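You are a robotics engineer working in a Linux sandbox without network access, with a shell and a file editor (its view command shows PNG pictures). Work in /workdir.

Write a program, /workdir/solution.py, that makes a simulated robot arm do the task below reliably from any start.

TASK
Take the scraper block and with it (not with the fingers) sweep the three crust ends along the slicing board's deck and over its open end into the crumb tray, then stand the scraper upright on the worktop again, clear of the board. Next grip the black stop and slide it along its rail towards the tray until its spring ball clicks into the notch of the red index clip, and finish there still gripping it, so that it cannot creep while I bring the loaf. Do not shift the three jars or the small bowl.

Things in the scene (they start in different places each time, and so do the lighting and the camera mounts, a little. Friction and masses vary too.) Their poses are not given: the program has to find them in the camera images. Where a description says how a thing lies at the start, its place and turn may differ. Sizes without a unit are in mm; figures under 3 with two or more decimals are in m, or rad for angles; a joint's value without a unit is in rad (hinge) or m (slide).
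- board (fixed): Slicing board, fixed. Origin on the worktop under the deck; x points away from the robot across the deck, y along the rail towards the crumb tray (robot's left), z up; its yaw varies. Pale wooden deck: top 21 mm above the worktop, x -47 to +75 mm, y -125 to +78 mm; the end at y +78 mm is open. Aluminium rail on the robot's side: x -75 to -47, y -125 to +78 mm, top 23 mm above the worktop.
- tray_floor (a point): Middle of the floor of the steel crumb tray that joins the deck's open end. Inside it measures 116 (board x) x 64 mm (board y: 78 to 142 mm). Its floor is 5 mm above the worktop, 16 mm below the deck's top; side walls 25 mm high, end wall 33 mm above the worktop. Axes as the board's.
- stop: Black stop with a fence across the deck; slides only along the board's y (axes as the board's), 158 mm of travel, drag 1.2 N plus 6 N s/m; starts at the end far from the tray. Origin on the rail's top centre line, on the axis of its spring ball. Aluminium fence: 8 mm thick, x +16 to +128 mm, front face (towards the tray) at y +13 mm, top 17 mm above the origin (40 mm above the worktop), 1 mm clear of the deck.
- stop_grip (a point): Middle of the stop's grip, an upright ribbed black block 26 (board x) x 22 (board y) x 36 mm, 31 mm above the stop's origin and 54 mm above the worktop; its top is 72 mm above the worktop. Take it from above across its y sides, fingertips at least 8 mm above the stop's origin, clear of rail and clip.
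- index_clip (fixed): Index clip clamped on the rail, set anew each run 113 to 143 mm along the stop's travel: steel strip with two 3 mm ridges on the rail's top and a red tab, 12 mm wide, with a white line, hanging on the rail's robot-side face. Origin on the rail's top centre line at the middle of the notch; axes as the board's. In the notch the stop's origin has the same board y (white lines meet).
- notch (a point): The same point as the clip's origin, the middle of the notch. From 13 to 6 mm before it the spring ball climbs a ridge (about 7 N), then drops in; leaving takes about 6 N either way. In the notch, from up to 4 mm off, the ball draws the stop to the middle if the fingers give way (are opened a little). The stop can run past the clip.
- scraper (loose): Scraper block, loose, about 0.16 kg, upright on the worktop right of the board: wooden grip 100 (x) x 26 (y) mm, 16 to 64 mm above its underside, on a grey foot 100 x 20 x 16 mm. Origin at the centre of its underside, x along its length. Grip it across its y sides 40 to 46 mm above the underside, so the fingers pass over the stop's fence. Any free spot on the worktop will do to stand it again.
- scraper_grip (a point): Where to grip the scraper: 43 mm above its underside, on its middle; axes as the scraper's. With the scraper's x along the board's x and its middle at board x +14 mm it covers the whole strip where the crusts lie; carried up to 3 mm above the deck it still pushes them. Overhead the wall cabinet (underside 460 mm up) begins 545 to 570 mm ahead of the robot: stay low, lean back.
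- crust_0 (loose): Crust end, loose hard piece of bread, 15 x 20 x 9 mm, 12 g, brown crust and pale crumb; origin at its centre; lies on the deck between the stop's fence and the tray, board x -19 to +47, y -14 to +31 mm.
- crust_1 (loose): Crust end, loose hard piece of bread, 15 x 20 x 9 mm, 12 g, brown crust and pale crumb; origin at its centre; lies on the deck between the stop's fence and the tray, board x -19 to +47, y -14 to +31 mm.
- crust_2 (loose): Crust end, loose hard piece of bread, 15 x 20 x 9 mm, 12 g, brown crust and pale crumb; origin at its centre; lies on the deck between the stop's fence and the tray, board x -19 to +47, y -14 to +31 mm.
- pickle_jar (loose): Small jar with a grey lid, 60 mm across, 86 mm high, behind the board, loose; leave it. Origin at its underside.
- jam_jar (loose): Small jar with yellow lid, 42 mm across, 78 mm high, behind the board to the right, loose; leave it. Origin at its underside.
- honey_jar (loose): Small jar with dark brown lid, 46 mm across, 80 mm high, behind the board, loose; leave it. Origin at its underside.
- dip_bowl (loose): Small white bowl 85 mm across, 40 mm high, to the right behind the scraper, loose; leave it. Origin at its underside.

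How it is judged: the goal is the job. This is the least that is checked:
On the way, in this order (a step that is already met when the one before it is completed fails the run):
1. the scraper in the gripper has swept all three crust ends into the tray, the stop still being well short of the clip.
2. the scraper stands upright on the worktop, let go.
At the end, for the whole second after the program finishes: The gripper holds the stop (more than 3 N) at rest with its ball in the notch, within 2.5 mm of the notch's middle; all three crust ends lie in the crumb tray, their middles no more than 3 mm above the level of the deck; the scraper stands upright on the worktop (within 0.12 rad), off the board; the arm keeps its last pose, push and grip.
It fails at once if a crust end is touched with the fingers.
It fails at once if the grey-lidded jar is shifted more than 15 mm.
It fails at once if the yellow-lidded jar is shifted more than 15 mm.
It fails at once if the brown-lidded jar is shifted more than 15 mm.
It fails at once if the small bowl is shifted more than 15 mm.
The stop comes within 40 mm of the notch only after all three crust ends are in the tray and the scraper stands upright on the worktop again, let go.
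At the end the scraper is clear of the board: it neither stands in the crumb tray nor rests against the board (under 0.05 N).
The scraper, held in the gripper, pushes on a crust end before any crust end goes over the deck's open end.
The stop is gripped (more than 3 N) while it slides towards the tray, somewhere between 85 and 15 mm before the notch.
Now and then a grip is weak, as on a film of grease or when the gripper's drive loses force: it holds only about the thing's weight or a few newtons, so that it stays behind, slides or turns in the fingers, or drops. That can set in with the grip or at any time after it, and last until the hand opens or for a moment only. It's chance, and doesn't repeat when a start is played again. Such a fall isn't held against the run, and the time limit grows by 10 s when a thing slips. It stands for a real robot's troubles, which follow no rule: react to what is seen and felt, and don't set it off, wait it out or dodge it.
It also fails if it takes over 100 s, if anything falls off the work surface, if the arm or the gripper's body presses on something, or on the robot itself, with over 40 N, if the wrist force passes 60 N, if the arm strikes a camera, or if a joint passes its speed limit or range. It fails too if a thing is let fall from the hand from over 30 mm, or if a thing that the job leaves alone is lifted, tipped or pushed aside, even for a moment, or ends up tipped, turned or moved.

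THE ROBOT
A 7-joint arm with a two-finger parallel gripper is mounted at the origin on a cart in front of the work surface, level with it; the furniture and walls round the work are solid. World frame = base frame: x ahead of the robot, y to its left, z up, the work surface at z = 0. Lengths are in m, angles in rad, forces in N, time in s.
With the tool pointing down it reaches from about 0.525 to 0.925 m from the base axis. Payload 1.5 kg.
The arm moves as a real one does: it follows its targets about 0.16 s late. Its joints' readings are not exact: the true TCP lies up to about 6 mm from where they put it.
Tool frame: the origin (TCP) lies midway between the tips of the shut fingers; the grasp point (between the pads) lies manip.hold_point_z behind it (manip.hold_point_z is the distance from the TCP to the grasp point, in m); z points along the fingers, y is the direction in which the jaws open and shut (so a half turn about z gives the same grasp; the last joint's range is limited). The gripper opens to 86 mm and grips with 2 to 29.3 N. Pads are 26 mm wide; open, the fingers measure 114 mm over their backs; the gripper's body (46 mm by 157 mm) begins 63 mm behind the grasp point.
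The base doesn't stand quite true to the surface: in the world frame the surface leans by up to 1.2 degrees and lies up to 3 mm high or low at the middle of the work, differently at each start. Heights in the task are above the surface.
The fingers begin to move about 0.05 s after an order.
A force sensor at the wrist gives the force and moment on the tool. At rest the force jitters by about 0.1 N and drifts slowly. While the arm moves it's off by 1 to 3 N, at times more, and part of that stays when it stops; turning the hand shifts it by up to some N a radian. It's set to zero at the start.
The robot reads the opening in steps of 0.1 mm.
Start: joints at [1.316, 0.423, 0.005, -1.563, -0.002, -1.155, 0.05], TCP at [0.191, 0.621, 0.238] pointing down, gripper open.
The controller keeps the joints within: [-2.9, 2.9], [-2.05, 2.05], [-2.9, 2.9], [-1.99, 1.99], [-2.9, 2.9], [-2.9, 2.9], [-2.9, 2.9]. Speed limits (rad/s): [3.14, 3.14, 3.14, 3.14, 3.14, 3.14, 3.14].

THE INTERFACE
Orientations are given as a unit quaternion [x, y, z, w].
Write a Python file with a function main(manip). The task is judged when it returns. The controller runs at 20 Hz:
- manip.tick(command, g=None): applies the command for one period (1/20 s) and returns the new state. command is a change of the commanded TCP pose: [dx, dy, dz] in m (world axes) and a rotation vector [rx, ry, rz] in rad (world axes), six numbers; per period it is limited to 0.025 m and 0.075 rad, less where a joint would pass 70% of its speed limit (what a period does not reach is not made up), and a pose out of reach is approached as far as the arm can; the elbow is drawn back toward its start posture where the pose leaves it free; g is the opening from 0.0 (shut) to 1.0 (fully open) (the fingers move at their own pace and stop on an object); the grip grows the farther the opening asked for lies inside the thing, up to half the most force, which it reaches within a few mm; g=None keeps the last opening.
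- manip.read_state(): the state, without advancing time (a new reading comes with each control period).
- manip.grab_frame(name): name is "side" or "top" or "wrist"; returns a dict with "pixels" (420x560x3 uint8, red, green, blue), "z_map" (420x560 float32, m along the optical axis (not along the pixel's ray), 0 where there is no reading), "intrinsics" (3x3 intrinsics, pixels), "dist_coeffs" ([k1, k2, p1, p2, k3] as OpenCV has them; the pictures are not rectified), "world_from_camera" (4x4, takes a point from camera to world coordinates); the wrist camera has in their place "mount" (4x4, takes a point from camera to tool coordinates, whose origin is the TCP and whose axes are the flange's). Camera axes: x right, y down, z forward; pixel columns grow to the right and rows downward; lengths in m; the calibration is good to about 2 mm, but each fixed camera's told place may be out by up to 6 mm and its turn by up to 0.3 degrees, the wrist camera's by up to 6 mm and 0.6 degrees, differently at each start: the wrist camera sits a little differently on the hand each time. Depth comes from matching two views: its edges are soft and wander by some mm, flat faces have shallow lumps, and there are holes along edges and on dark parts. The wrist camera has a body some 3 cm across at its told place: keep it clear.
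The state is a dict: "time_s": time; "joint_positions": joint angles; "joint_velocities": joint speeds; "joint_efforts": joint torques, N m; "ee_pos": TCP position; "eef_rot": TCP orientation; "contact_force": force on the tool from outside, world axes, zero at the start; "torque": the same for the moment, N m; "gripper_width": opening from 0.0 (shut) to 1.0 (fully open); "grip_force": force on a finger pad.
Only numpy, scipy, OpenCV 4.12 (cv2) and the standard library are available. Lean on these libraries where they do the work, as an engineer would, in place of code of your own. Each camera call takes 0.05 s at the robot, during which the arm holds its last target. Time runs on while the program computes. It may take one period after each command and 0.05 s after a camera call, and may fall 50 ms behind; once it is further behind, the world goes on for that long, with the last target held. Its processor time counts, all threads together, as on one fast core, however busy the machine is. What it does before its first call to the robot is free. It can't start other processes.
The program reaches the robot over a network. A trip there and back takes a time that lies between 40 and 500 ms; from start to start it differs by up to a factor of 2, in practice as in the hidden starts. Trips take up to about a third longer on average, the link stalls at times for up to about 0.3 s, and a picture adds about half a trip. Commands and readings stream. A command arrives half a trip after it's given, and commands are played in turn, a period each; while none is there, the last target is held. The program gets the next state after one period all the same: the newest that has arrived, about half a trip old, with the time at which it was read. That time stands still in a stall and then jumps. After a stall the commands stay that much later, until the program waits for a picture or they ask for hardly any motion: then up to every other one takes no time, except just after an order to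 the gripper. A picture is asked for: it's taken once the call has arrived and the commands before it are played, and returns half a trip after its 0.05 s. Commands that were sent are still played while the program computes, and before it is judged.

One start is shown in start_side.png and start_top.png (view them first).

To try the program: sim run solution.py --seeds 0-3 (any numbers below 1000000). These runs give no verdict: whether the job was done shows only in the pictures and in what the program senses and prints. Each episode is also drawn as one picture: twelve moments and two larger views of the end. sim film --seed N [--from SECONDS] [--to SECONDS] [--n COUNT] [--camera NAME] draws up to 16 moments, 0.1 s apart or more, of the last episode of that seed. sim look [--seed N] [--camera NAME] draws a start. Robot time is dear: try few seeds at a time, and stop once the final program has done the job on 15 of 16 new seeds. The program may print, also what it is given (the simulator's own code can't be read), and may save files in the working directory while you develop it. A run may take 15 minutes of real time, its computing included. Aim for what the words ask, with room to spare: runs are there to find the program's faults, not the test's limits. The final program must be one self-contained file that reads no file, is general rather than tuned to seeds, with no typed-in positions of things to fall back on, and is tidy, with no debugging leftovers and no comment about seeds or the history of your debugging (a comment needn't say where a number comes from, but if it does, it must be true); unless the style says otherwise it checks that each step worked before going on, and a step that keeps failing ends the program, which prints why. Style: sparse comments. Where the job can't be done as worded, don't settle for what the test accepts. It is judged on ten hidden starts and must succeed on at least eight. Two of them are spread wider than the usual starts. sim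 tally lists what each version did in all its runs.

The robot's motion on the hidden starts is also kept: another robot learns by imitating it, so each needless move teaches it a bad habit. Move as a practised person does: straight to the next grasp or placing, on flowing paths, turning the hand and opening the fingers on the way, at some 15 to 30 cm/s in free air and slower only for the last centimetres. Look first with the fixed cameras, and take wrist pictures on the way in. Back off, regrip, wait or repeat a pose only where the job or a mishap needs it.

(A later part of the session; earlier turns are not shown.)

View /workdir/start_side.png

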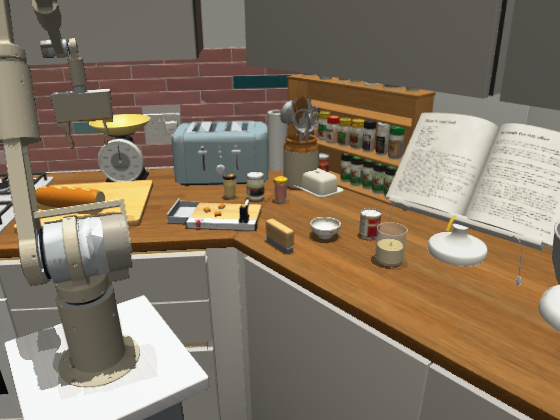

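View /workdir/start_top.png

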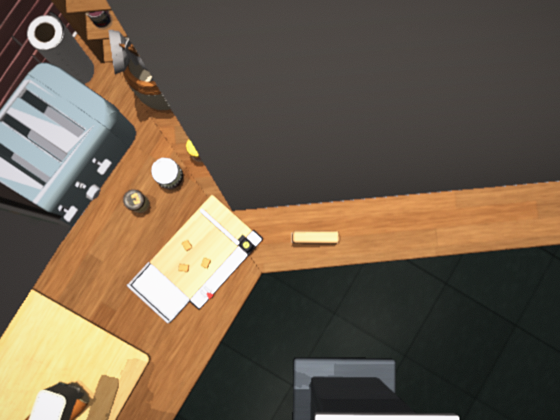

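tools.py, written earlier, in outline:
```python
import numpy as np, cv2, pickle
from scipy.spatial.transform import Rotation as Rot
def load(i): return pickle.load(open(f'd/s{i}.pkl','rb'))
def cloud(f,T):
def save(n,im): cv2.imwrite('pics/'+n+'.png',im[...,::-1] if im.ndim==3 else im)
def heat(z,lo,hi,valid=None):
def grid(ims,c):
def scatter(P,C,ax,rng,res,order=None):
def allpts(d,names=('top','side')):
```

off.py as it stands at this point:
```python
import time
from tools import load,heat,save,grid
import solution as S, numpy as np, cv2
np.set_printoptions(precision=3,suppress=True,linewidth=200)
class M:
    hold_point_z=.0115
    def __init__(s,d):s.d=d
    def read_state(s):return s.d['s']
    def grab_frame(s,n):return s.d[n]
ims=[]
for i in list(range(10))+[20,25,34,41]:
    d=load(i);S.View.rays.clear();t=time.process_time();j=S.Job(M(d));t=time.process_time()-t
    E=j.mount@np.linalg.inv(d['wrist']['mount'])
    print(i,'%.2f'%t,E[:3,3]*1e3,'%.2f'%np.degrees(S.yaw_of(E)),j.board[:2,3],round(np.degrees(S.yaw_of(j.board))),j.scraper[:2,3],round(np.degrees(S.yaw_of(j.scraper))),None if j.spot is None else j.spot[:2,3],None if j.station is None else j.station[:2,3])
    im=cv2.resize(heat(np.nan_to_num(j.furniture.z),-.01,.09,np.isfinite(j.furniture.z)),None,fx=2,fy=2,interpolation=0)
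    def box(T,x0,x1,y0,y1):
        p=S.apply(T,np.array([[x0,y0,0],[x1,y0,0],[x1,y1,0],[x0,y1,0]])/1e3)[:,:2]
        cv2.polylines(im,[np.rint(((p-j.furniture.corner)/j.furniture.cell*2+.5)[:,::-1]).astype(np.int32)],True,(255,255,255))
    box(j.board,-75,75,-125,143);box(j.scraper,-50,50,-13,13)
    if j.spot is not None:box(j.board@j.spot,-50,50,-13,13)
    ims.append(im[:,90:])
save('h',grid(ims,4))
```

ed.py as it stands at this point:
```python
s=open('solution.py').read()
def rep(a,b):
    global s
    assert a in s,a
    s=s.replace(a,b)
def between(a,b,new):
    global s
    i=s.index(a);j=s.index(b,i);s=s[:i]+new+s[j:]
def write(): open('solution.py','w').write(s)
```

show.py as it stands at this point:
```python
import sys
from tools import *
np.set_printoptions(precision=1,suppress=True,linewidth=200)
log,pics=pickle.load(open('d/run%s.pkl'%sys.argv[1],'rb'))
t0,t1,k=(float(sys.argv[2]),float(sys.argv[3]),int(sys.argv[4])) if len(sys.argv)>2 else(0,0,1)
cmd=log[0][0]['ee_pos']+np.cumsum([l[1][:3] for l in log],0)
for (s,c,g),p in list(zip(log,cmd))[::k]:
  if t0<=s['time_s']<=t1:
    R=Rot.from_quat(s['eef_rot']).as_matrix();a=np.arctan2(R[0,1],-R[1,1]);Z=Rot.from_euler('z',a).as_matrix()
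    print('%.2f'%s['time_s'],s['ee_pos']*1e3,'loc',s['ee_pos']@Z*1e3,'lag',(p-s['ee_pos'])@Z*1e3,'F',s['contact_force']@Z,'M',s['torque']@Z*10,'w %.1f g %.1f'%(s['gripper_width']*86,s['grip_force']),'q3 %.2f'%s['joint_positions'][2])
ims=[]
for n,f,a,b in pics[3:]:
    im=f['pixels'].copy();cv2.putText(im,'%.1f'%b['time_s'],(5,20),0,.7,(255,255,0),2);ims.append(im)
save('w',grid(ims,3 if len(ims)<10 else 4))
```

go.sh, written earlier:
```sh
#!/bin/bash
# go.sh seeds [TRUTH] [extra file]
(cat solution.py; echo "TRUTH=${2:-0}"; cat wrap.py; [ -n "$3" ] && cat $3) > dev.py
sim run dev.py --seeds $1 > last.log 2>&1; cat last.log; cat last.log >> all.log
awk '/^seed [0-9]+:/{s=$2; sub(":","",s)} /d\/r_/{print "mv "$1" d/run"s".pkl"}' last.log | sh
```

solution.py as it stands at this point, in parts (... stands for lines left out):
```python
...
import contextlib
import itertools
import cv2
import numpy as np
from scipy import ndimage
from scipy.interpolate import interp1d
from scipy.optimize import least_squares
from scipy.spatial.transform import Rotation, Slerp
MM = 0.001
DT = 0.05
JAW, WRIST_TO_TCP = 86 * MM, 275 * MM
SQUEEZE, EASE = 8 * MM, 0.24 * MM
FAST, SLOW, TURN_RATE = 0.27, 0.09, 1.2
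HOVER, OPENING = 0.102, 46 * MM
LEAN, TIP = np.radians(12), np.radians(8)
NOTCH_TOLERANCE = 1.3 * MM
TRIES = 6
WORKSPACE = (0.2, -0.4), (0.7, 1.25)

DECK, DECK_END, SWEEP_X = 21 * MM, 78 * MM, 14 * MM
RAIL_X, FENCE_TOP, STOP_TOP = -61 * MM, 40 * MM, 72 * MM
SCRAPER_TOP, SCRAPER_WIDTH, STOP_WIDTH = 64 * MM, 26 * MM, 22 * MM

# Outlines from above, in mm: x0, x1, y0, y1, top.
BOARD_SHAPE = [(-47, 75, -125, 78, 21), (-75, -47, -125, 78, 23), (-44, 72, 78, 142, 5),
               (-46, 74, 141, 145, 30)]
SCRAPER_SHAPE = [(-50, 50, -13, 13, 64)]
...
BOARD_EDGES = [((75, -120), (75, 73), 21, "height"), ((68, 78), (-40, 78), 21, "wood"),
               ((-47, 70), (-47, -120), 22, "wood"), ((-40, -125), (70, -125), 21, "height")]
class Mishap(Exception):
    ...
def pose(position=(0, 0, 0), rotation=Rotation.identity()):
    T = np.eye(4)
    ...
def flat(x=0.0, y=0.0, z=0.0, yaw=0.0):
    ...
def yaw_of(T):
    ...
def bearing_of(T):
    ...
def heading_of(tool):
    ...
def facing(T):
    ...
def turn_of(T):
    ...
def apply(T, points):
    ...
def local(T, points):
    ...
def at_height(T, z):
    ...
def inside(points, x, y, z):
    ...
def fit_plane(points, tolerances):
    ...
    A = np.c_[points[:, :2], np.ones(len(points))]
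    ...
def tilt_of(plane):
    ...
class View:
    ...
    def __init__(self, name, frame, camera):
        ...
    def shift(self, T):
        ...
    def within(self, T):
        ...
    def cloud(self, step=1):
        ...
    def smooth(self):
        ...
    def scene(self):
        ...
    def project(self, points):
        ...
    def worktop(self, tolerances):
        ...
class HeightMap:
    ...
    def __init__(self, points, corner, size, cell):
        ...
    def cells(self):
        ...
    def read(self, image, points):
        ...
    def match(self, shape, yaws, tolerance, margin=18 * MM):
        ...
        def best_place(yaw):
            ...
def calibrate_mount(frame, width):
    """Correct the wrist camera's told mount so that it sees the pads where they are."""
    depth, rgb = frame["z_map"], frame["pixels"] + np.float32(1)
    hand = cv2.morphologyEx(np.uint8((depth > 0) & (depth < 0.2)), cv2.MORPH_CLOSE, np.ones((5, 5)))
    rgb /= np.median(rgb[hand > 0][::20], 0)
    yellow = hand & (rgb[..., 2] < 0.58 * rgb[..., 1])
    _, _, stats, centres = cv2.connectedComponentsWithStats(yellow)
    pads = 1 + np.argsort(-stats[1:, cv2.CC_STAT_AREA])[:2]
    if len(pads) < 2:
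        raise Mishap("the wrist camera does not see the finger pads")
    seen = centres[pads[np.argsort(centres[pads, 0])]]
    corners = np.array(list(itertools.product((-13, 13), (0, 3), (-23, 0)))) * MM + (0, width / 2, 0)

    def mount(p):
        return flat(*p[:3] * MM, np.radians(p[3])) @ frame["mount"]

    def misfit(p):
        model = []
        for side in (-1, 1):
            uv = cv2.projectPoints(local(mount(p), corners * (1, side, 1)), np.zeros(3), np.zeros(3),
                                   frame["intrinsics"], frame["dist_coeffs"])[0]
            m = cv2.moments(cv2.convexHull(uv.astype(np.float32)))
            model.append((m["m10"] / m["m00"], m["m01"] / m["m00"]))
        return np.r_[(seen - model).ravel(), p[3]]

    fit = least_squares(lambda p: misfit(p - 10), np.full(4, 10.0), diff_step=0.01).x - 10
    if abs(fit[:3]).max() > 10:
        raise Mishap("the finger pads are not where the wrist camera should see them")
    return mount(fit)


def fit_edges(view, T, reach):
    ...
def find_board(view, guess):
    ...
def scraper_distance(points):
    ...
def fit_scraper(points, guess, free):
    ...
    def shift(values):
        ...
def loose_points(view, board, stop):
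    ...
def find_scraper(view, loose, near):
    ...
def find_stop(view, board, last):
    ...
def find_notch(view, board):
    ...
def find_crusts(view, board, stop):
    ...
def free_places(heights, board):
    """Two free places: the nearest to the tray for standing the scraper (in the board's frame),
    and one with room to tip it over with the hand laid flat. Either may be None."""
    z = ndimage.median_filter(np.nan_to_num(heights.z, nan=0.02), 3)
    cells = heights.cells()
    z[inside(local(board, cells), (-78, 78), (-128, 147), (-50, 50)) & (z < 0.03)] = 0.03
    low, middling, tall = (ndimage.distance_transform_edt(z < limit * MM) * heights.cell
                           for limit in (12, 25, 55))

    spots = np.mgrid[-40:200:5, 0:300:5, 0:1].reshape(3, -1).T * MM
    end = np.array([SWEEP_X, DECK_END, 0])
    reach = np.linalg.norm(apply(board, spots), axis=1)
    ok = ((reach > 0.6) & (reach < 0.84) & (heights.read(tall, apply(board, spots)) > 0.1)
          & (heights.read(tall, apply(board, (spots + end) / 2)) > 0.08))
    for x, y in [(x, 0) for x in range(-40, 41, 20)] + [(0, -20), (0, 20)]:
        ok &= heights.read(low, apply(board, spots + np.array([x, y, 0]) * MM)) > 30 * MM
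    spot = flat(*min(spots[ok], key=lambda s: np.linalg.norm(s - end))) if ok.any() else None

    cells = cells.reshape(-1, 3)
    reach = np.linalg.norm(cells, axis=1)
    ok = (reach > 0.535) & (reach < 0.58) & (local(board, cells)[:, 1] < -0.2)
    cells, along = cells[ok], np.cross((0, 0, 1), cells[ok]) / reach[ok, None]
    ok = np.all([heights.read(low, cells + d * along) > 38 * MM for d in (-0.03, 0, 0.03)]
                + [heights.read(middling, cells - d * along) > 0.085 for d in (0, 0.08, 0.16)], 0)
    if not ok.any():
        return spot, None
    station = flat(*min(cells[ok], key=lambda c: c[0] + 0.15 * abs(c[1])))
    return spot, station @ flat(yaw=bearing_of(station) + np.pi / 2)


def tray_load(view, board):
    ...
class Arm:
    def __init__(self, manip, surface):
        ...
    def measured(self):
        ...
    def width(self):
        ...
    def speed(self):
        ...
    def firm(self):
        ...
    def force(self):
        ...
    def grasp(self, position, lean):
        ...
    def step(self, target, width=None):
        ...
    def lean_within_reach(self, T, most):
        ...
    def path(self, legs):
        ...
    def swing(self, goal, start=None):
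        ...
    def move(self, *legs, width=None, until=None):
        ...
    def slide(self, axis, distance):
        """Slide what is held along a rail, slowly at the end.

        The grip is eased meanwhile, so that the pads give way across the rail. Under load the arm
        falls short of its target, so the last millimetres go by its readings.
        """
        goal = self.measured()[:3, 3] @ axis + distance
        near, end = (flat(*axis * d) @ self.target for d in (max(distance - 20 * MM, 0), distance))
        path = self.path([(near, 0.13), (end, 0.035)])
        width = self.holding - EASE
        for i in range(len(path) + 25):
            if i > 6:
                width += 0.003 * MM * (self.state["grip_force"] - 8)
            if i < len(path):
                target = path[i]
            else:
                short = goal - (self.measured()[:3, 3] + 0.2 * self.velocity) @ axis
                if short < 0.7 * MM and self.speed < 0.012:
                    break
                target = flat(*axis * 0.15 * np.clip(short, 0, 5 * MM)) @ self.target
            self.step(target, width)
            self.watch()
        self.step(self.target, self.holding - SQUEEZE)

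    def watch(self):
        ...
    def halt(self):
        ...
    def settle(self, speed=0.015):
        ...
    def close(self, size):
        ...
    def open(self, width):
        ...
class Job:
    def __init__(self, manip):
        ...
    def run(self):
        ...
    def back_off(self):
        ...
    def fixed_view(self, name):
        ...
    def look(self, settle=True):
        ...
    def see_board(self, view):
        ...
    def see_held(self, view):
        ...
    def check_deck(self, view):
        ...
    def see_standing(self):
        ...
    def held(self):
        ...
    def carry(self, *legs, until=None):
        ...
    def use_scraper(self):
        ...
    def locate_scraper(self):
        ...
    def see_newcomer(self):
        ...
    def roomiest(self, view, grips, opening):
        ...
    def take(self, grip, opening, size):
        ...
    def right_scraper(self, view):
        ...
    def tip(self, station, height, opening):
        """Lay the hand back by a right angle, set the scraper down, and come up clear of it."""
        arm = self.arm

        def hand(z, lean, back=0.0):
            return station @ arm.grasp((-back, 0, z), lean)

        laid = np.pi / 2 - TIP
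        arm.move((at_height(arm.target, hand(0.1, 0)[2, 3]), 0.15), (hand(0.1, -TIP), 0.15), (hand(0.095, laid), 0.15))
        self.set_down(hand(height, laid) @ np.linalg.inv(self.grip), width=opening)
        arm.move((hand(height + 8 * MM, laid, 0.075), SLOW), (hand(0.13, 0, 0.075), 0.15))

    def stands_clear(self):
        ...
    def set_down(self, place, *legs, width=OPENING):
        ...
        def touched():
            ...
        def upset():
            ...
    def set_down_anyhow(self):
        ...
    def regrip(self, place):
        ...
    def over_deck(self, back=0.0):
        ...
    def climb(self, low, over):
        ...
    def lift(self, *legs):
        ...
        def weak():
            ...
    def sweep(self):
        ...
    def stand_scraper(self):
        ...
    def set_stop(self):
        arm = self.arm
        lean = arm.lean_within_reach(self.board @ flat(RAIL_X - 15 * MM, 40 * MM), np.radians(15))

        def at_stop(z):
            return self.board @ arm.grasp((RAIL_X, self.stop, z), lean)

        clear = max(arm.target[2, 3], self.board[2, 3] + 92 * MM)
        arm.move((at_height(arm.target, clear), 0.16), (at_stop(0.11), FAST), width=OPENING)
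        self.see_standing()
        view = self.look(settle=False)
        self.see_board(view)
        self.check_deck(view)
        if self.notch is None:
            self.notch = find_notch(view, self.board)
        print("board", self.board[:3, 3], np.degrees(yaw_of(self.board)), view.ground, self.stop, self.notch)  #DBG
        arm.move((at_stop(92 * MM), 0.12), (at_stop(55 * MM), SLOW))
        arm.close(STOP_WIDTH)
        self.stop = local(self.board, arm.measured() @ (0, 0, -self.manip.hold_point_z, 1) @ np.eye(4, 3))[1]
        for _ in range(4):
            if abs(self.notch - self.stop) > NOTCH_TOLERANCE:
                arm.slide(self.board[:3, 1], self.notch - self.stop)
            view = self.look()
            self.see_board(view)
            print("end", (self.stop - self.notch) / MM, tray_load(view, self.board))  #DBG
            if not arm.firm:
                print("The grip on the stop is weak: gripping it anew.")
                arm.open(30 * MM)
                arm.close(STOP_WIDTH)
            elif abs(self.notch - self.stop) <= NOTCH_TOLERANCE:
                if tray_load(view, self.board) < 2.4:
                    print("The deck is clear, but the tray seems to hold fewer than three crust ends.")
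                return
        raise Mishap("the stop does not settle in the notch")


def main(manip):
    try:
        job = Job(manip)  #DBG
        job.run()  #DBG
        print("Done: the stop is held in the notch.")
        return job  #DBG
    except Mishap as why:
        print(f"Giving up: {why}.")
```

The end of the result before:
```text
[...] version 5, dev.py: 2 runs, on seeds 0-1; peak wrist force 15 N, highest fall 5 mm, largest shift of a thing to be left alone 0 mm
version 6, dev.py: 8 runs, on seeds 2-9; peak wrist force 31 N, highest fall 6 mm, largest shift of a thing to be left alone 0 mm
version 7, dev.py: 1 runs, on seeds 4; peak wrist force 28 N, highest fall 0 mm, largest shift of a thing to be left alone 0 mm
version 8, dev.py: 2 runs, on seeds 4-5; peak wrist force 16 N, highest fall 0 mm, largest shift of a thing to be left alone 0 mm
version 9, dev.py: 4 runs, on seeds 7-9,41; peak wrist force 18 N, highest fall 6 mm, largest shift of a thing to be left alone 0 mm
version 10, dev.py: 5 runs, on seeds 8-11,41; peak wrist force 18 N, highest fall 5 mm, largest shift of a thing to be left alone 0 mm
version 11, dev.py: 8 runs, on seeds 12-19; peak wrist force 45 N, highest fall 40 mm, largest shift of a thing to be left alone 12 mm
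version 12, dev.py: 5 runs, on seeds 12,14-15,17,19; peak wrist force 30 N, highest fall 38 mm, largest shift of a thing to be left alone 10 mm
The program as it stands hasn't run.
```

```bash
cd /workdir && sim film --seed 14 --from 6.6 --to 14 --n 16 --camera wrist; sim film --seed 15 --from 6.6 --to 14 --n 16 --camera wrist
```

```text
picture: /workdir/pics/part_2_14.png
picture: /workdir/pics/part_3_15.png
```

View /workdir/pics/part_2_14.png

View /workdir/pics/part_3_15.png

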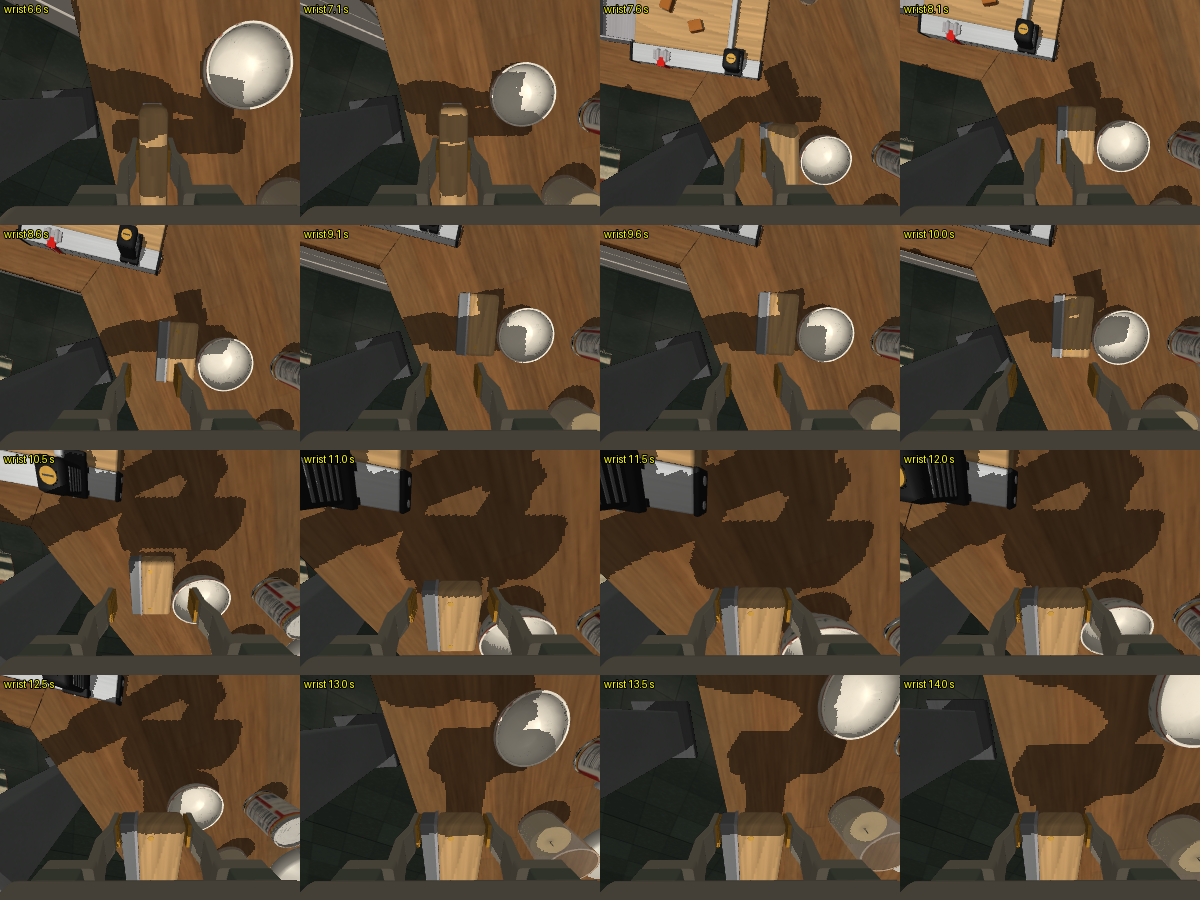

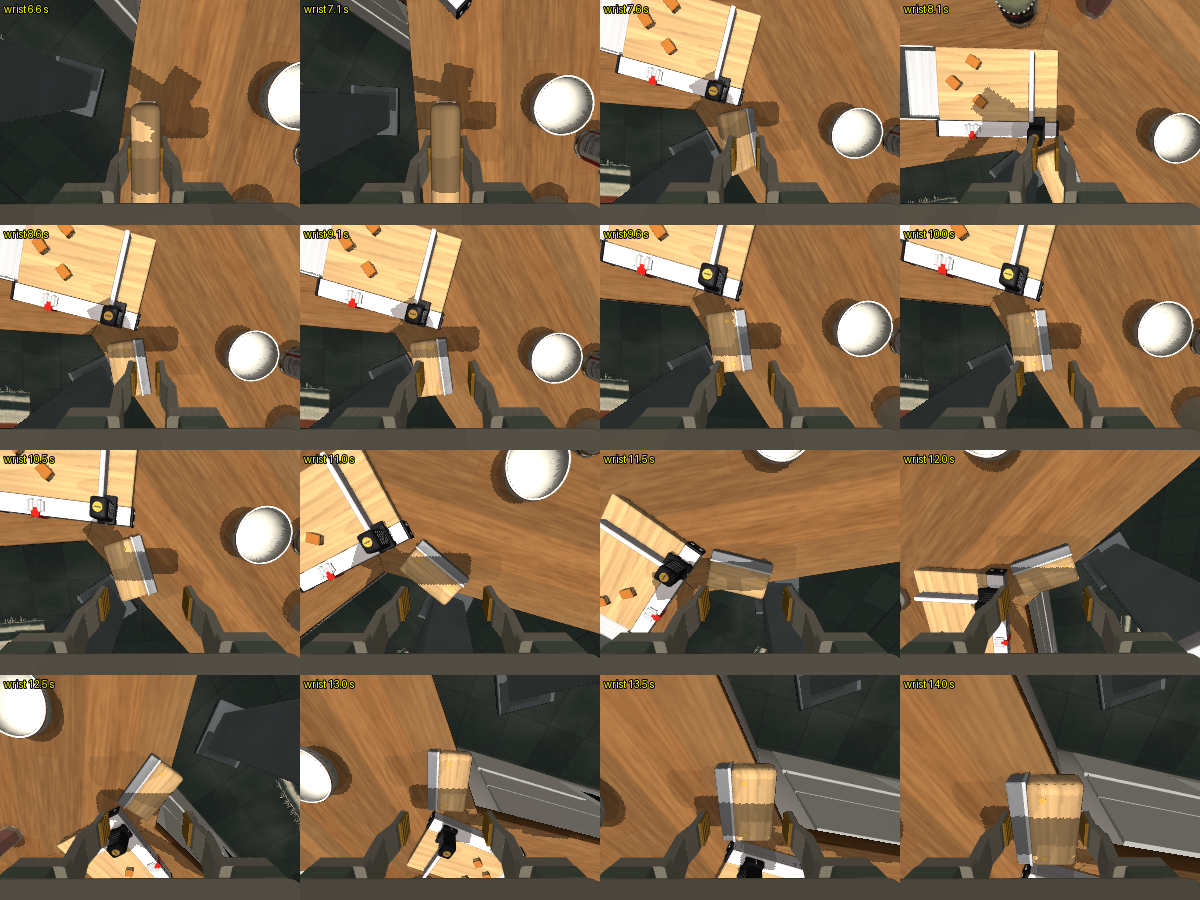

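```bash
cd /workdir && cat > s4.py <<'E'
from tools import load,heat,save,grid
import solution as S, numpy as np, cv2
from scipy import ndimage
class M:
    hold_point_z=.0115
    def __init__(s,d):s.d=d
    def read_state(s):return s.d['s']
    def grab_frame(s,n):return s.d[n]
ims=[]
for i in (4,5):
    S.View.rays.clear();j=S.Job(M(load(i)))
    z=j.furniture.z
    zz=ndimage.median_filter(np.nan_to_num(z,nan=.02),3)
    for a in (z,zz):
        im=cv2.resize(heat(np.nan_to_num(a),-.01,.06,np.isfinite(a)),None,fx=4,fy=4,interpolation=0)
        for r in (.535,.58):cv2.circle(im,(int(.4/.005*4),int(-.2/.005*4)),int(r/.005*4),(255,255,255))
        ims.append(im[150:500,:700])
save('h',grid(ims,2))
E
python3 s4.py
```

View /workdir/pics/h.png

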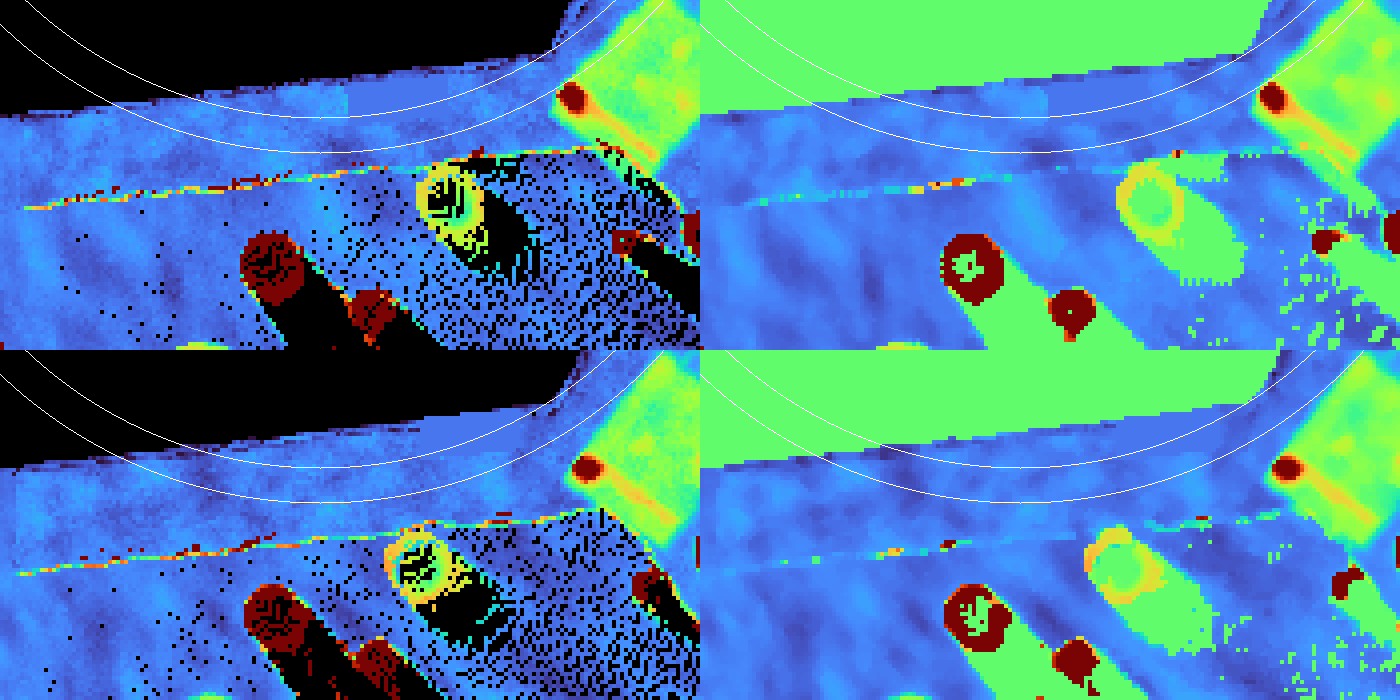

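```bash
cd /workdir && python3 off.py > o1.txt; python3 - <<'E'
from ed import *
rep("""    z = ndimage.median_filter(np.nan_to_num(heights.z, nan=0.02), 3)
""","""    z = ndimage.grey_opening(ndimage.median_filter(np.nan_to_num(heights.z, nan=0.02), 3), (3, 1))
""")
rep("""        width = self.holding - EASE
        for i in range(len(path) + 25):
            if i > 6:
""","""        width, weak = self.holding - EASE, 0
        for i in range(len(path) + 25):
            weak = weak + 1 if self.state["grip_force"] < 4 else 0
            if weak > 2:
                break
            if i > 6:
""")
rep("""        falls short of its target, so the last millimetres go by its readings.
""","""        falls short of its target, so the last millimetres go by its readings. A failing grip ends
        the slide early.
""")
write()
E
python3 off.py > o2.txt; paste -d'\n' o1.txt o2.txt | sed 's/.*\] -\?[0-9]* \[.*\] [0-9]* //' ; sed -i 's/zz=ndimage.median_filter(np.nan_to_num(z,nan=.02),3)/zz=ndimage.grey_opening(ndimage.median_filter(np.nan_to_num(z,nan=.02),3),(3,1))/' s4.py; python3 s4.py
```

View /workdir/pics/h.png

```text
[0.1  0.18] [ 0.55 -0.12]
[0.1  0.18] [ 0.545 -0.09 ]
[0.15 0.08] [ 0.535 -0.005]
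[0.15 0.08] [ 0.535 -0.005]
[0.015 0.195] [ 0.535 -0.005]
[0.015 0.195] [ 0.535 -0.005]
[0.15  0.095] [ 0.535 -0.035]
[0.105 0.18 ] [ 0.535 -0.005]
[0.105 0.185] None
[0.105 0.185] [ 0.535 -0.005]
[0.075 0.195] [ 0.535 -0.005]
[0.075 0.195] [ 0.535 -0.005]
[0.105 0.18 ] [ 0.535 -0.03 ]
[0.095 0.185] [ 0.535 -0.005]
[0.015 0.195] [ 0.535 -0.025]
[0.015 0.195] [ 0.535 -0.005]
[0.135 0.165] [ 0.535 -0.005]
[0.135 0.165] [ 0.535 -0.005]
[0.025 0.195] [ 0.535 -0.015]
[0.025 0.195] [ 0.535 -0.015]
[0.105 0.18 ] [ 0.535 -0.005]
[0.105 0.18 ] [ 0.535 -0.005]
[0.15 0.08] [ 0.535 -0.005]
[0.095 0.185] [ 0.535 -0.005]
[0.105 0.18 ] [ 0.535 -0.02 ]
[0.105 0.18 ] [ 0.535 -0.005]
[0.015 0.2  ] [ 0.535 -0.015]
[0.015 0.2  ] [ 0.535 -0.015]
```

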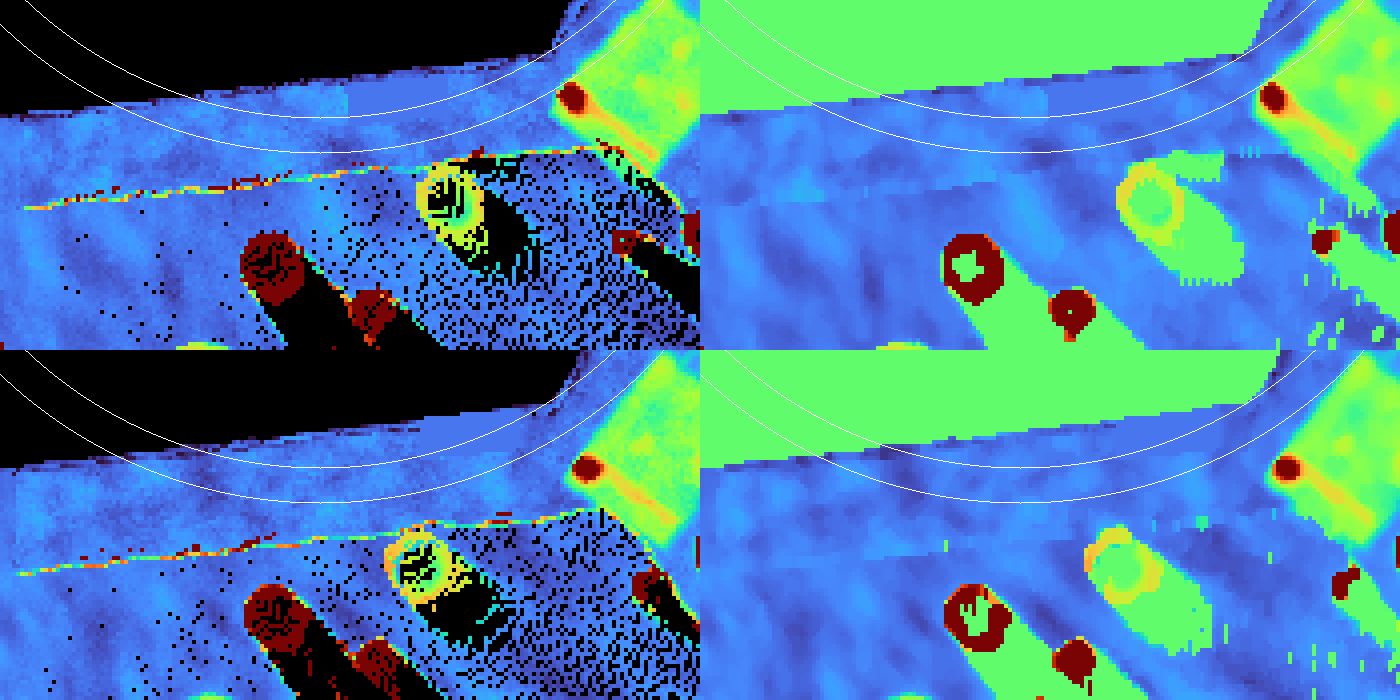

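```bash
cd /workdir && python3 - <<'E'
from ed import *
rep("RAIL_X, FENCE_TOP, STOP_TOP = -61 * MM, 40 * MM, 72 * MM","RAIL_X, STOP_TOP = -61 * MM, 72 * MM")
rep("local(self.board, arm.measured() @ (0, 0, -self.manip.hold_point_z, 1) @ np.eye(4, 3))[1]",
    "local(self.board, apply(arm.measured(), (0, 0, -self.manip.hold_point_z)))[1]")
rep("""    fit = least_squares(lambda p: misfit(p - 10)""","""    # The offset keeps the relative steps large enough for single-precision outlines.
    fit = least_squares(lambda p: misfit(p - 10)""")
rep("""(hand(0.1, -TIP), 0.15), (hand(0.095, laid), 0.15))""","""(hand(0.1, -TIP), 0.15),
                 (hand(0.095, laid), 0.15))""")
rep("        for _ in range(4):\n            if abs(self.notch","        for _ in range(TRIES):\n            if abs(self.notch")
write()
E
grep -n FENCE_TOP solution.py; awk 'length>110 && !/#DBG/{print FILENAME":"NR": "length}' solution.py; python3 -m pyflakes solution.py 2>&1 | head
cat > weak.py <<'E'
_tick = _Rec.tick
def _wtick(s, c, g=None):
    st = s.m.read_state()
    if g is not None: s.g = g
    if not hasattr(s, 't0') and st['grip_force'] > 11 and st['gripper_width'] * JAW < .024: s.t0, s.on = st['time_s'], True
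    if hasattr(s, 't0') and s.on and st['time_s'] > s.t0 + 0.05:
        if s.g * JAW > .025: s.on = False
        g = max(s.g, .02195 / JAW)
    return _tick(s, c, g)
_Rec.tick = _wtick
E
./go.sh 46 1 weak.py | cut -c1-200; python3 show.py 46 14 27 2
```

```text
seed 46: ran (23.42 s, 0.97 s of it while the program computed)
  peaks (forces smoothed over 0.04 s; joint_speed as a share of its limit): {'wrist_N': 10.55, 'joint_speed': 0.42}
  printed:
    scraper [ 0.5141  0.1141 -0.005 ] 91.01526839510652 1.0 0.09551693262192987 0.024518052723757067
    hits [3, 3, 3, 3, 3]
    held [ 0.8122 -0.     -0.6778] 0.49316481886063784 1.0
    board [ 0.4711  0.403  -0.0059] 58.980247621230255 -0.005971407992970399 -0.08349245005846023 crusts -0.03310076 0.04814354 -0.03900787 1468
    held [-0.1476 -0.     -0.044 ] 0.11361590778489777 1.0
    standing top 0.5662546913358136
    board [ 0.4709  0.4031 -0.0058] 59.15993122223178 -0.005872683308877641 -0.08329285645484924 0.018192891201556653
    end -70.27735318857523 2.649976
    The grip on the stop is weak: gripping it anew.
    end -1.6431750716576314 3.0873756
    end -0.42989458757731674 3.2500055
    Done: the stop is held in the notch.
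    done at 21.0833 grip 14.62819755077362
    TRUTH: released stop moved -0.00 mm
    d/r_166334_3624.pkl
seed 46 drawn, picture: /workdir/pics/film_52_46.png
1 run
14.03 [390.2 549.   85.2] loc [671.5 -52.1  85.2] lag [-37.5 -55.3   0.3] F [ 0.6 -1.2  1.3] M [ 0.2  0.9 -0. ] w 46.0 g 0.0 q3 -0.16
14.12 [402.7 524.9  86.4] loc [657.3 -74.7  86.4] lag [-37.4 -55.2   0.1] F [1.5 1.2 0.6] M [ 0.1  1.  -0. ] w 46.0 g 0.0 q3 -0.16
14.22 [415.3 500.6  87.3] loc [643.  -97.8  87.3] lag [-37.3 -54.8   0. ] F [ 0.1  0.2 -1. ] M [0.1 0.8 0. ] w 46.0 g 0.0 q3 -0.16
14.33 [428.7 474.4  88.3] loc [ 627.6 -122.6   88.3] lag [-36.  -52.8  -0.1] F [ 1.  -2.6 -0.3] M [0.1 0.8 0. ] w 46.0 g 0.0 q3 -0.15
14.43 [440.1 452.4  89.2] loc [ 614.6 -143.6   89.2] lag [-37.1 -54.7   0. ] F [-2.4 -1.7  0.2] M [ 0.1  0.7 -0.1] w 46.0 g 0.0 q3 -0.15
14.53 [452.2 428.6  90. ] loc [ 600.3 -166.6   90. ] lag [-37.1 -54.9   0.1] F [-0.4 -2.1  0.4] M [0.1 0.7 0.1] w 46.0 g 0.0 q3 -0.15
14.62 [464.  405.2  90.8] loc [ 586.2 -189.5   90.8] lag [-37.4 -55.5   0.2] F [ 1.2 -0.7  0.4] M [ 0.1  0.7 -0.1] w 46.0 g 0.0 q3 -0.15
14.72 [475.5 382.4  91.5] loc [ 572.1 -212.3   91.5] lag [-35.8 -53.1   0.2] F [ 1.2 -0.1  0.9] M [0.  0.6 0. ] w 46.0 g 0.0 q3 -0.15
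14.82 [486.9 360.1  92.2] loc [ 558.2 -234.8   92.2] lag [-29.2 -42.5  -0. ] F [3.  1.4 1. ] M [ 0.1  0.5 -0. ] w 46.0 g 0.0 q3 -0.15
14.93 [497.9 338.9  92.9] loc [ 545.7 -254.8   92.9] lag [-18.3 -24.9  -0.7] F [2.  0.2 0.3] M [-0.2  0.7  0. ] w 46.0 g 0.0 q3 -0.16
15.47 [509.9 312.   93.3] loc [ 529.7 -277.1   93.3] lag [-1.3 -0.9 -1.1] F [ 0.1 -0.  -0.2] M [0.2 0.4 0. ] w 46.0 g 0.0 q3 -0.17
15.57 [510.  311.7  93.3] loc [ 529.6 -277.1   93.3] lag [-1.1 -0.8 -3.6] F [-0.   0.1 -0.1] M [0.1 0.4 0. ] w 46.0 g 0.0 q3 -0.17
15.67 [510.  311.5  93.2] loc [ 529.5 -277.1   93.2] lag [ -0.9  -1.3 -10.6] F [ 0.2  0.2 -0. ] M [ 0.1  0.4 -0. ] w 46.0 g 0.0 q3 -0.17
15.77 [510.5 311.1  92.7] loc [ 529.5 -277.5   92.7] lag [ -0.8  -1.2 -20. ] F [-0.5  0.1  0. ] M [0.1 0.4 0. ] w 46.0 g 0.0 q3 -0.17
15.87 [512.  309.9  88. ] loc [ 529.6 -278.7   88. ] lag [ -0.6   0.5 -24.9] F [-0.9  1.1  0.7] M [0.2 0.3 0.1] w 46.0 g 0.0 q3 -0.17
15.96 [513.  307.8  79.6] loc [ 528.9 -279.7   79.6] lag [  0.6   2.3 -25.5] F [-0.  -0.3  0.2] M [-0.   0.5 -0.1] w 46.0 g 0.0 q3 -0.17
16.07 [512.7 307.6  67.3] loc [ 528.2 -280.2   67.3] lag [  0.9   2.1 -21.6] F [ 1.5  0.  -0.6] M [ 0.   0.5 -0. ] w 46.0 g 0.0 q3 -0.16
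16.17 [512.2 308.4  58.2] loc [ 528.1 -280.3   58.2] lag [  0.4   1.1 -18.4] F [-1.1  0.4 -0.9] M [0.2 0.5 0. ] w 46.0 g 0.0 q3 -0.16
16.27 [511.8 309.1  49.4] loc [ 528.1 -280.3   49.4] lag [  0.1   0.5 -11.7] F [-0.3  0.4 -0.3] M [ 0.   0.4 -0. ] w 46.0 g 0.0 q3 -0.15
16.37 [511.5 309.3  42.6] loc [ 528.  -280.3   42.6] lag [-0.   0.1 -5.2] F [-0.4  0.  -1.1] M [0.1 0.4 0.1] w 46.0 g 0.0 q3 -0.15
16.47 [511.5 309.5  39.1] loc [ 528.  -280.3   39.1] lag [-0.1 -0.  -1.7] F [ 0.  -0.2 -0.4] M [0.1 0.4 0. ] w 46.0 g 0.0 q3 -0.15
16.57 [511.7 309.7  38.2] loc [ 528.3 -280.5   38.2] lag [-0.4  0.  -0.8] F [ 0.2  0.  -0.2] M [ 0.1  0.5 -0. ] w 41.4 g 0.0 q3 -0.15
16.67 [511.8 309.9  38.2] loc [ 528.4 -280.5   38.2] lag [-0.6  0.  -0.8] F [-0.  -0.1  0. ] M [ 0.1  0.4 -0. ] w 26.6 g 0.0 q3 -0.15
16.77 [511.7 309.9  38.2] loc [ 528.5 -280.3   38.2] lag [-0.6  0.1 -0.8] F [-0.3  0.1  1.3] M [ 2.5  0.9 -0.4] w 22.0 g 14.7 q3 -0.15
16.88 [511.7 309.9  38.2] loc [ 528.5 -280.3   38.2] lag [-0.6  2.7 -0.8] F [-0.4  0.1  1.3] M [ 2.6  0.9 -0.3] w 22.0 g 14.7 q3 -0.15
16.98 [511.7 309.9  38.1] loc [ 528.5 -280.3   38.1] lag [-0.6 10.6 -0.9] F [-0.2  0.6  2.2] M [ 2.2  0.7 -0.3] w 22.0 g 6.4 q3 -0.15
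17.06 [511.7 310.   38. ] loc [ 528.8 -279.8   38. ] lag [-0.7 22.6 -0.9] F [-1.7 -2.   5.7] M [-2.4  2.4 -0.3] w 22.0 g 3.4 q3 -0.15
17.16 [507.9 312.5  36.7] loc [ 529.4 -274.6   36.7] lag [-1.  24.5  0.4] F [-1.2 -2.7  4.8] M [-2.8  1.  -0.1] w 22.0 g 2.9 q3 -0.15
17.25 [499.6 317.6  35.5] loc [ 529.2 -265.3   35.5] lag [-1.  14.8  1.5] F [-0.6 -1.7  2.9] M [-3.4  0.8 -0.2] w 22.0 g 1.9 q3 -0.15
17.37 [488.4 324.2  35.1] loc [ 528.  -254.7   35.1] lag [-0.9  1.8  1.9] F [0.3 0.1 1.2] M [-1.7 -0.4 -0.8] w 22.0 g 2.3 q3 -0.15
17.47 [485.3 326.   35.2] loc [ 527.6 -251.8   35.2] lag [-0.9 -1.8  1.9] F [ 2.2 -1.5 -3.1] M [-1.4 -2.3 -0.7] w 22.0 g 2.8 q3 -0.15
17.82 [484.9 325.6  36.4] loc [ 527.7 -250.4   36.4] lag [-0.3 -1.9  0.7] F [ 1.3  1.1 -3.5] M [ 2.4 -0.9 -0.1] w 22.0 g 2.1 q3 -0.15
17.92 [485.8 324.5  37.2] loc [ 527.7 -250.8   37.2] lag [ 0.1 -0.6 -0.1] F [-0.3  0.  -0.4] M [ 0.1  0.7 -0.1] w 26.8 g 0.0 q3 -0.15
18.02 [486.3 323.9  37.7] loc [ 527.7 -250.9   37.7] lag [ 0.3  0.2 -0.6] F [ 0.2 -0.  -0.2] M [ 0.1  0.6 -0. ] w 29.7 g 0.0 q3 -0.15
18.12 [486.2 324.   37.8] loc [ 527.7 -250.8   37.8] lag [ 0.3  0.1 -0.7] F [0.2 1.2 0.1] M [2.1 0.2 0.1] w 24.3 g 0.4 q3 -0.15
18.16 [486.3 324.   37.8] loc [ 527.8 -250.8   37.8] lag [ 0.3  0.3 -0.7] F [ 1.4 -0.5 -1.7] M [ 1.8 -1.1  0.2] w 22.0 g 14.7 q3 -0.15
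18.32 [486.3 324.   37.8] loc [ 527.8 -250.8   37.8] lag [ 0.3  2.9 -0.7] F [ 1.4 -0.6 -2.2] M [ 1.2 -1.2  0.2] w 22.0 g 14.7 q3 -0.15
18.43 [486.3 324.   37.8] loc [ 527.8 -250.8   37.8] lag [ 0.3 10.8 -0.8] F [ 1.3 -0.7 -2.2] M [ 1.2 -1.2  0.2] w 22.0 g 14.7 q3 -0.15
18.51 [486.3 324.   37.8] loc [ 527.9 -250.6   37.8] lag [ 0.3 22.9 -0.9] F [ 1.1 -0.6 -2.2] M [ 0.4 -1.   0.4] w 22.0 g 8.8 q3 -0.15
18.62 [484.6 325.   37.8] loc [ 528.2 -247.8   37.8] lag [ 0.3 33.6 -1.1] F [-0.8 -2.1 -2.7] M [-1.2  3.2  1.2] w 22.0 g 9.1 q3 -0.16
18.72 [479.1 328.3  37.7] loc [ 528.3 -241.2   37.7] lag [ 0.3 37.8 -1.1] F [-2.4 -2.5 -2.2] M [-1.4  4.2  1.5] w 22.0 g 9.3 q3 -0.16
18.82 [469.2 334.1  37.6] loc [ 528.  -230.2   37.6] lag [ 0.3 33.1 -1.1] F [-2.5 -2.1 -1.3] M [-1.4  5.1  0.8] w 22.0 g 8.9 q3 -0.16
18.92 [458.2 340.7  37.5] loc [ 527.7 -218.    37.5] lag [ 0.4 24.3 -1.1] F [-3.2 -1.6 -0.4] M [-1.6  6.4 -0.3] w 22.0 g 8.3 q3 -0.17
19.01 [449.3 345.9  37.5] loc [ 527.5 -208.1   37.5] lag [ 0.5 17.5 -1. ] F [-4.5 -0.8  1.9] M [-1.7  7.6 -1. ] w 22.0 g 7.7 q3 -0.17
19.12 [441.7 350.4  37.4] loc [ 527.4 -199.4   37.4] lag [ 0.5 12.1 -1. ] F [-6.5 -1.6  2.2] M [-1.6  8.  -1.2] w 22.0 g 7.5 q3 -0.17
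19.23 [437.6 352.8  37.4] loc [ 527.4 -194.7   37.4] lag [ 0.5 10.7 -1. ] F [-5.5 -1.3  2. ] M [-1.6  8.  -1.2] w 22.0 g 7.4 q3 -0.17
19.32 [434.8 354.5  37.4] loc [ 527.4 -191.4   37.4] lag [ 0.6  9.7 -1. ] F [-5.8 -4.3  1. ] M [-7.7  9.3 -1.7] w 22.0 g 8.1 q3 -0.18
19.43 [434.7 354.6  37.4] loc [ 527.9 -189.9   37.4] lag [ 0.5 10.3 -1. ] F [-1.4 -9.8 -5.5] M [-12.4   4.7  -0.2] w 22.0 g 10.5 q3 -0.18
19.52 [433.  355.6  37.4] loc [ 528.  -187.6   37.4] lag [ 0.5  8.4 -1. ] F [-2.9 -8.  -3.4] M [-8.9  5.5  0. ] w 22.0 g 10.3 q3 -0.19
19.62 [429.7 357.6  37.3] loc [ 527.8 -184.1   37.3] lag [ 0.5  4.9 -1. ] F [-4.  -3.4  0.3] M [-3.4  7.3 -0. ] w 22.0 g 8.8 q3 -0.19
19.72 [427.4 358.9  37.3] loc [ 527.7 -181.8   37.3] lag [ 0.6  2.3 -0.9] F [-4.5 -0.9  2.3] M [-0.1  7.8 -0.1] w 22.0 g 7.6 q3 -0.19
19.82 [426.4 359.5  37.3] loc [ 527.6 -180.9   37.3] lag [ 0.6  1.1 -0.9] F [-5. -0.  3.] M [ 0.5  8.7 -0.3] w 22.0 g 7.0 q3 -0.19
19.93 [425.8 359.9  37.3] loc [ 527.6 -180.4   37.3] lag [ 0.6  0.5 -0.9] F [-5.4  0.4  3.4] M [ 1.5  8.7 -0.2] w 22.0 g 6.8 q3 -0.19
20.33 [425.  360.4  37.2] loc [ 527.5 -179.6   37.2] lag [ 0.6 -0.5 -0.9] F [-5.5  2.4  4. ] M [ 5.4  8.6 -0.1] w 21.9 g 14.6 q3 -0.18
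20.44 [424.9 360.4  37.2] loc [ 527.5 -179.6   37.2] lag [ 0.6 -0.1 -0.9] F [-5.6  2.7  4.3] M [ 5.5  8.6 -0.2] w 21.9 g 14.6 q3 -0.18
20.54 [424.9 360.5  37.2] loc [ 527.5 -179.6   37.2] lag [ 0.6  0.5 -0.9] F [-6.1  2.3  4.3] M [ 5.   9.1 -0.1] w 22.0 g 8.1 q3 -0.18
20.63 [424.6 360.6  37.2] loc [ 527.4 -179.3   37.2] lag [ 0.6  0.7 -0.9] F [-6.3  2.2  5.6] M [ 4.5  9.6 -0.2] w 22.0 g 8.0 q3 -0.19
20.74 [424.1 360.9  37.2] loc [ 527.4 -178.8   37.2] lag [ 0.6  0.1 -0.9] F [-5.8  0.3  4. ] M [ 1.3  9.1 -0.5] w 22.0 g 8.2 q3 -0.19
20.84 [424.1 360.9  37.2] loc [ 527.5 -178.6   37.2] lag [ 0.6  0.1 -0.9] F [-6.2 -1.2  3.6] M [-0.6  9.5 -0.6] w 21.9 g 14.7 q3 -0.19
21.18 [424.1 360.9  37.2] loc [ 527.5 -178.5   37.2] lag [ 0.6  0.1 -0.9] F [-6.2 -1.5  4. ] M [-0.8  9.7 -0.3] w 21.9 g 14.6 q3 -0.19
21.29 [424.4 362.   37.3] loc [ 528.5 -178.5   37.3] lag [-0.5 -0.2 -1. ] F [-0.1  0.4 -0.8] M [0.5 0.7 0.1] w 28.1 g 0.0 q3 -0.18
21.38 [424.5 362.2  37.4] loc [ 528.6 -178.6   37.4] lag [-0.7 -0.2 -1.1] F [ 0.4 -0.7  0.2] M [-0.   0.3 -0. ] w 31.5 g 0.0 q3 -0.18
21.48 [424.4 362.1  37.4] loc [ 528.5 -178.6   37.4] lag [-0.6 -0.2 -1. ] F [-0.2  0.1 -0.3] M [ 0.1  0.6 -0.1] w 31.9 g 0.0 q3 -0.18
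21.58 [424.5 362.2  37.4] loc [ 528.6 -178.6   37.4] lag [-0.7 -0.2 -1.1] F [ 0.1 -0.1 -0. ] M [0.1 0.3 0. ] w 32.0 g 0.0 q3 -0.18
21.68 [424.4 362.1  37.4] loc [ 528.6 -178.6   37.4] lag [-0.6 -0.2 -1. ] F [-0.1 -0.2 -0.1] M [ 0.1  0.5 -0. ] w 32.0 g 0.0 q3 -0.18
21.78 [424.4 362.1  37.4] loc [ 528.6 -178.6   37.4] lag [-0.7 -0.2 -1. ] F [ 0.1 -0.  -0.1] M [ 0.1  0.4 -0. ] w 32.0 g 0.0 q3 -0.18
```

```bash
cd /workdir && cp solution.py v_debug.py && python3 - <<'E'
s=open('solution.py').read()
s=s.replace("        job = Job(manip)  #DBG\n        job.run()  #DBG\n","        Job(manip).run()\n")
s=''.join(l for l in s.splitlines(True) if '#DBG' not in l)
open('solution.py','w').write(s)
import ast,re
t=ast.parse(s)
names=[n.name for n in ast.walk(t) if isinstance(n,(ast.FunctionDef,ast.ClassDef))]+[n.id for a in t.body if isinstance(a,ast.Assign) for n in ast.walk(a) if isinstance(n,ast.Name) and isinstance(n.ctx,ast.Store)]
print([n for n in names if len(re.findall(r'\b'+n+r'\b',s))<2])
E
tail -12 solution.py; grep -n -i -e seed -e dbg solution.py; sim run solution.py --seeds 100-103
```

```text
['main']
                if tray_load(view, self.board) < 2.4:
                    print("The deck is clear, but the tray seems to hold fewer than three crust ends.")
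                return
        raise Mishap("the stop does not settle in the notch")


def main(manip):
    try:
        Job(manip).run()
        print("Done: the stop is held in the notch.")
    except Mishap as why:
        print(f"Giving up: {why}.")
seed 100: ran (20.17 s, 0.65 s of it while the program computed)
  peaks (forces smoothed over 0.04 s; joint_speed as a share of its limit): {'wrist_N': 15.6, 'joint_speed': 0.56}
  printed:
    Done: the stop is held in the notch.
seed 101: ran (23.63 s, 0.65 s of it while the program computed)
  peaks (forces smoothed over 0.04 s; joint_speed as a share of its limit): {'wrist_N': 18.15, 'joint_speed': 0.37}
  printed:
    The grip on the scraper is weak: setting it down to grip it anew.
    Done: the stop is held in the notch.
seed 102: ran (20.67 s, 0.65 s of it while the program computed)
  peaks (forces smoothed over 0.04 s; joint_speed as a share of its limit): {'wrist_N': 14.19, 'joint_speed': 0.42}
  printed:
    Done: the stop is held in the notch.
seed 103: ran (20.41 s, 0.69 s of it while the program computed)
  peaks (forces smoothed over 0.04 s; joint_speed as a share of its limit): {'wrist_N': 18.07, 'joint_speed': 0.38}
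  printed:
    Done: the stop is held in the notch.
seed 100 drawn, picture: /workdir/pics/film_56_100.png
seed 101 drawn, picture: /workdir/pics/film_56_101.png
seed 102 drawn, picture: /workdir/pics/film_56_102.png
seed 103 drawn, picture: /workdir/pics/film_56_103.png
4 run
```

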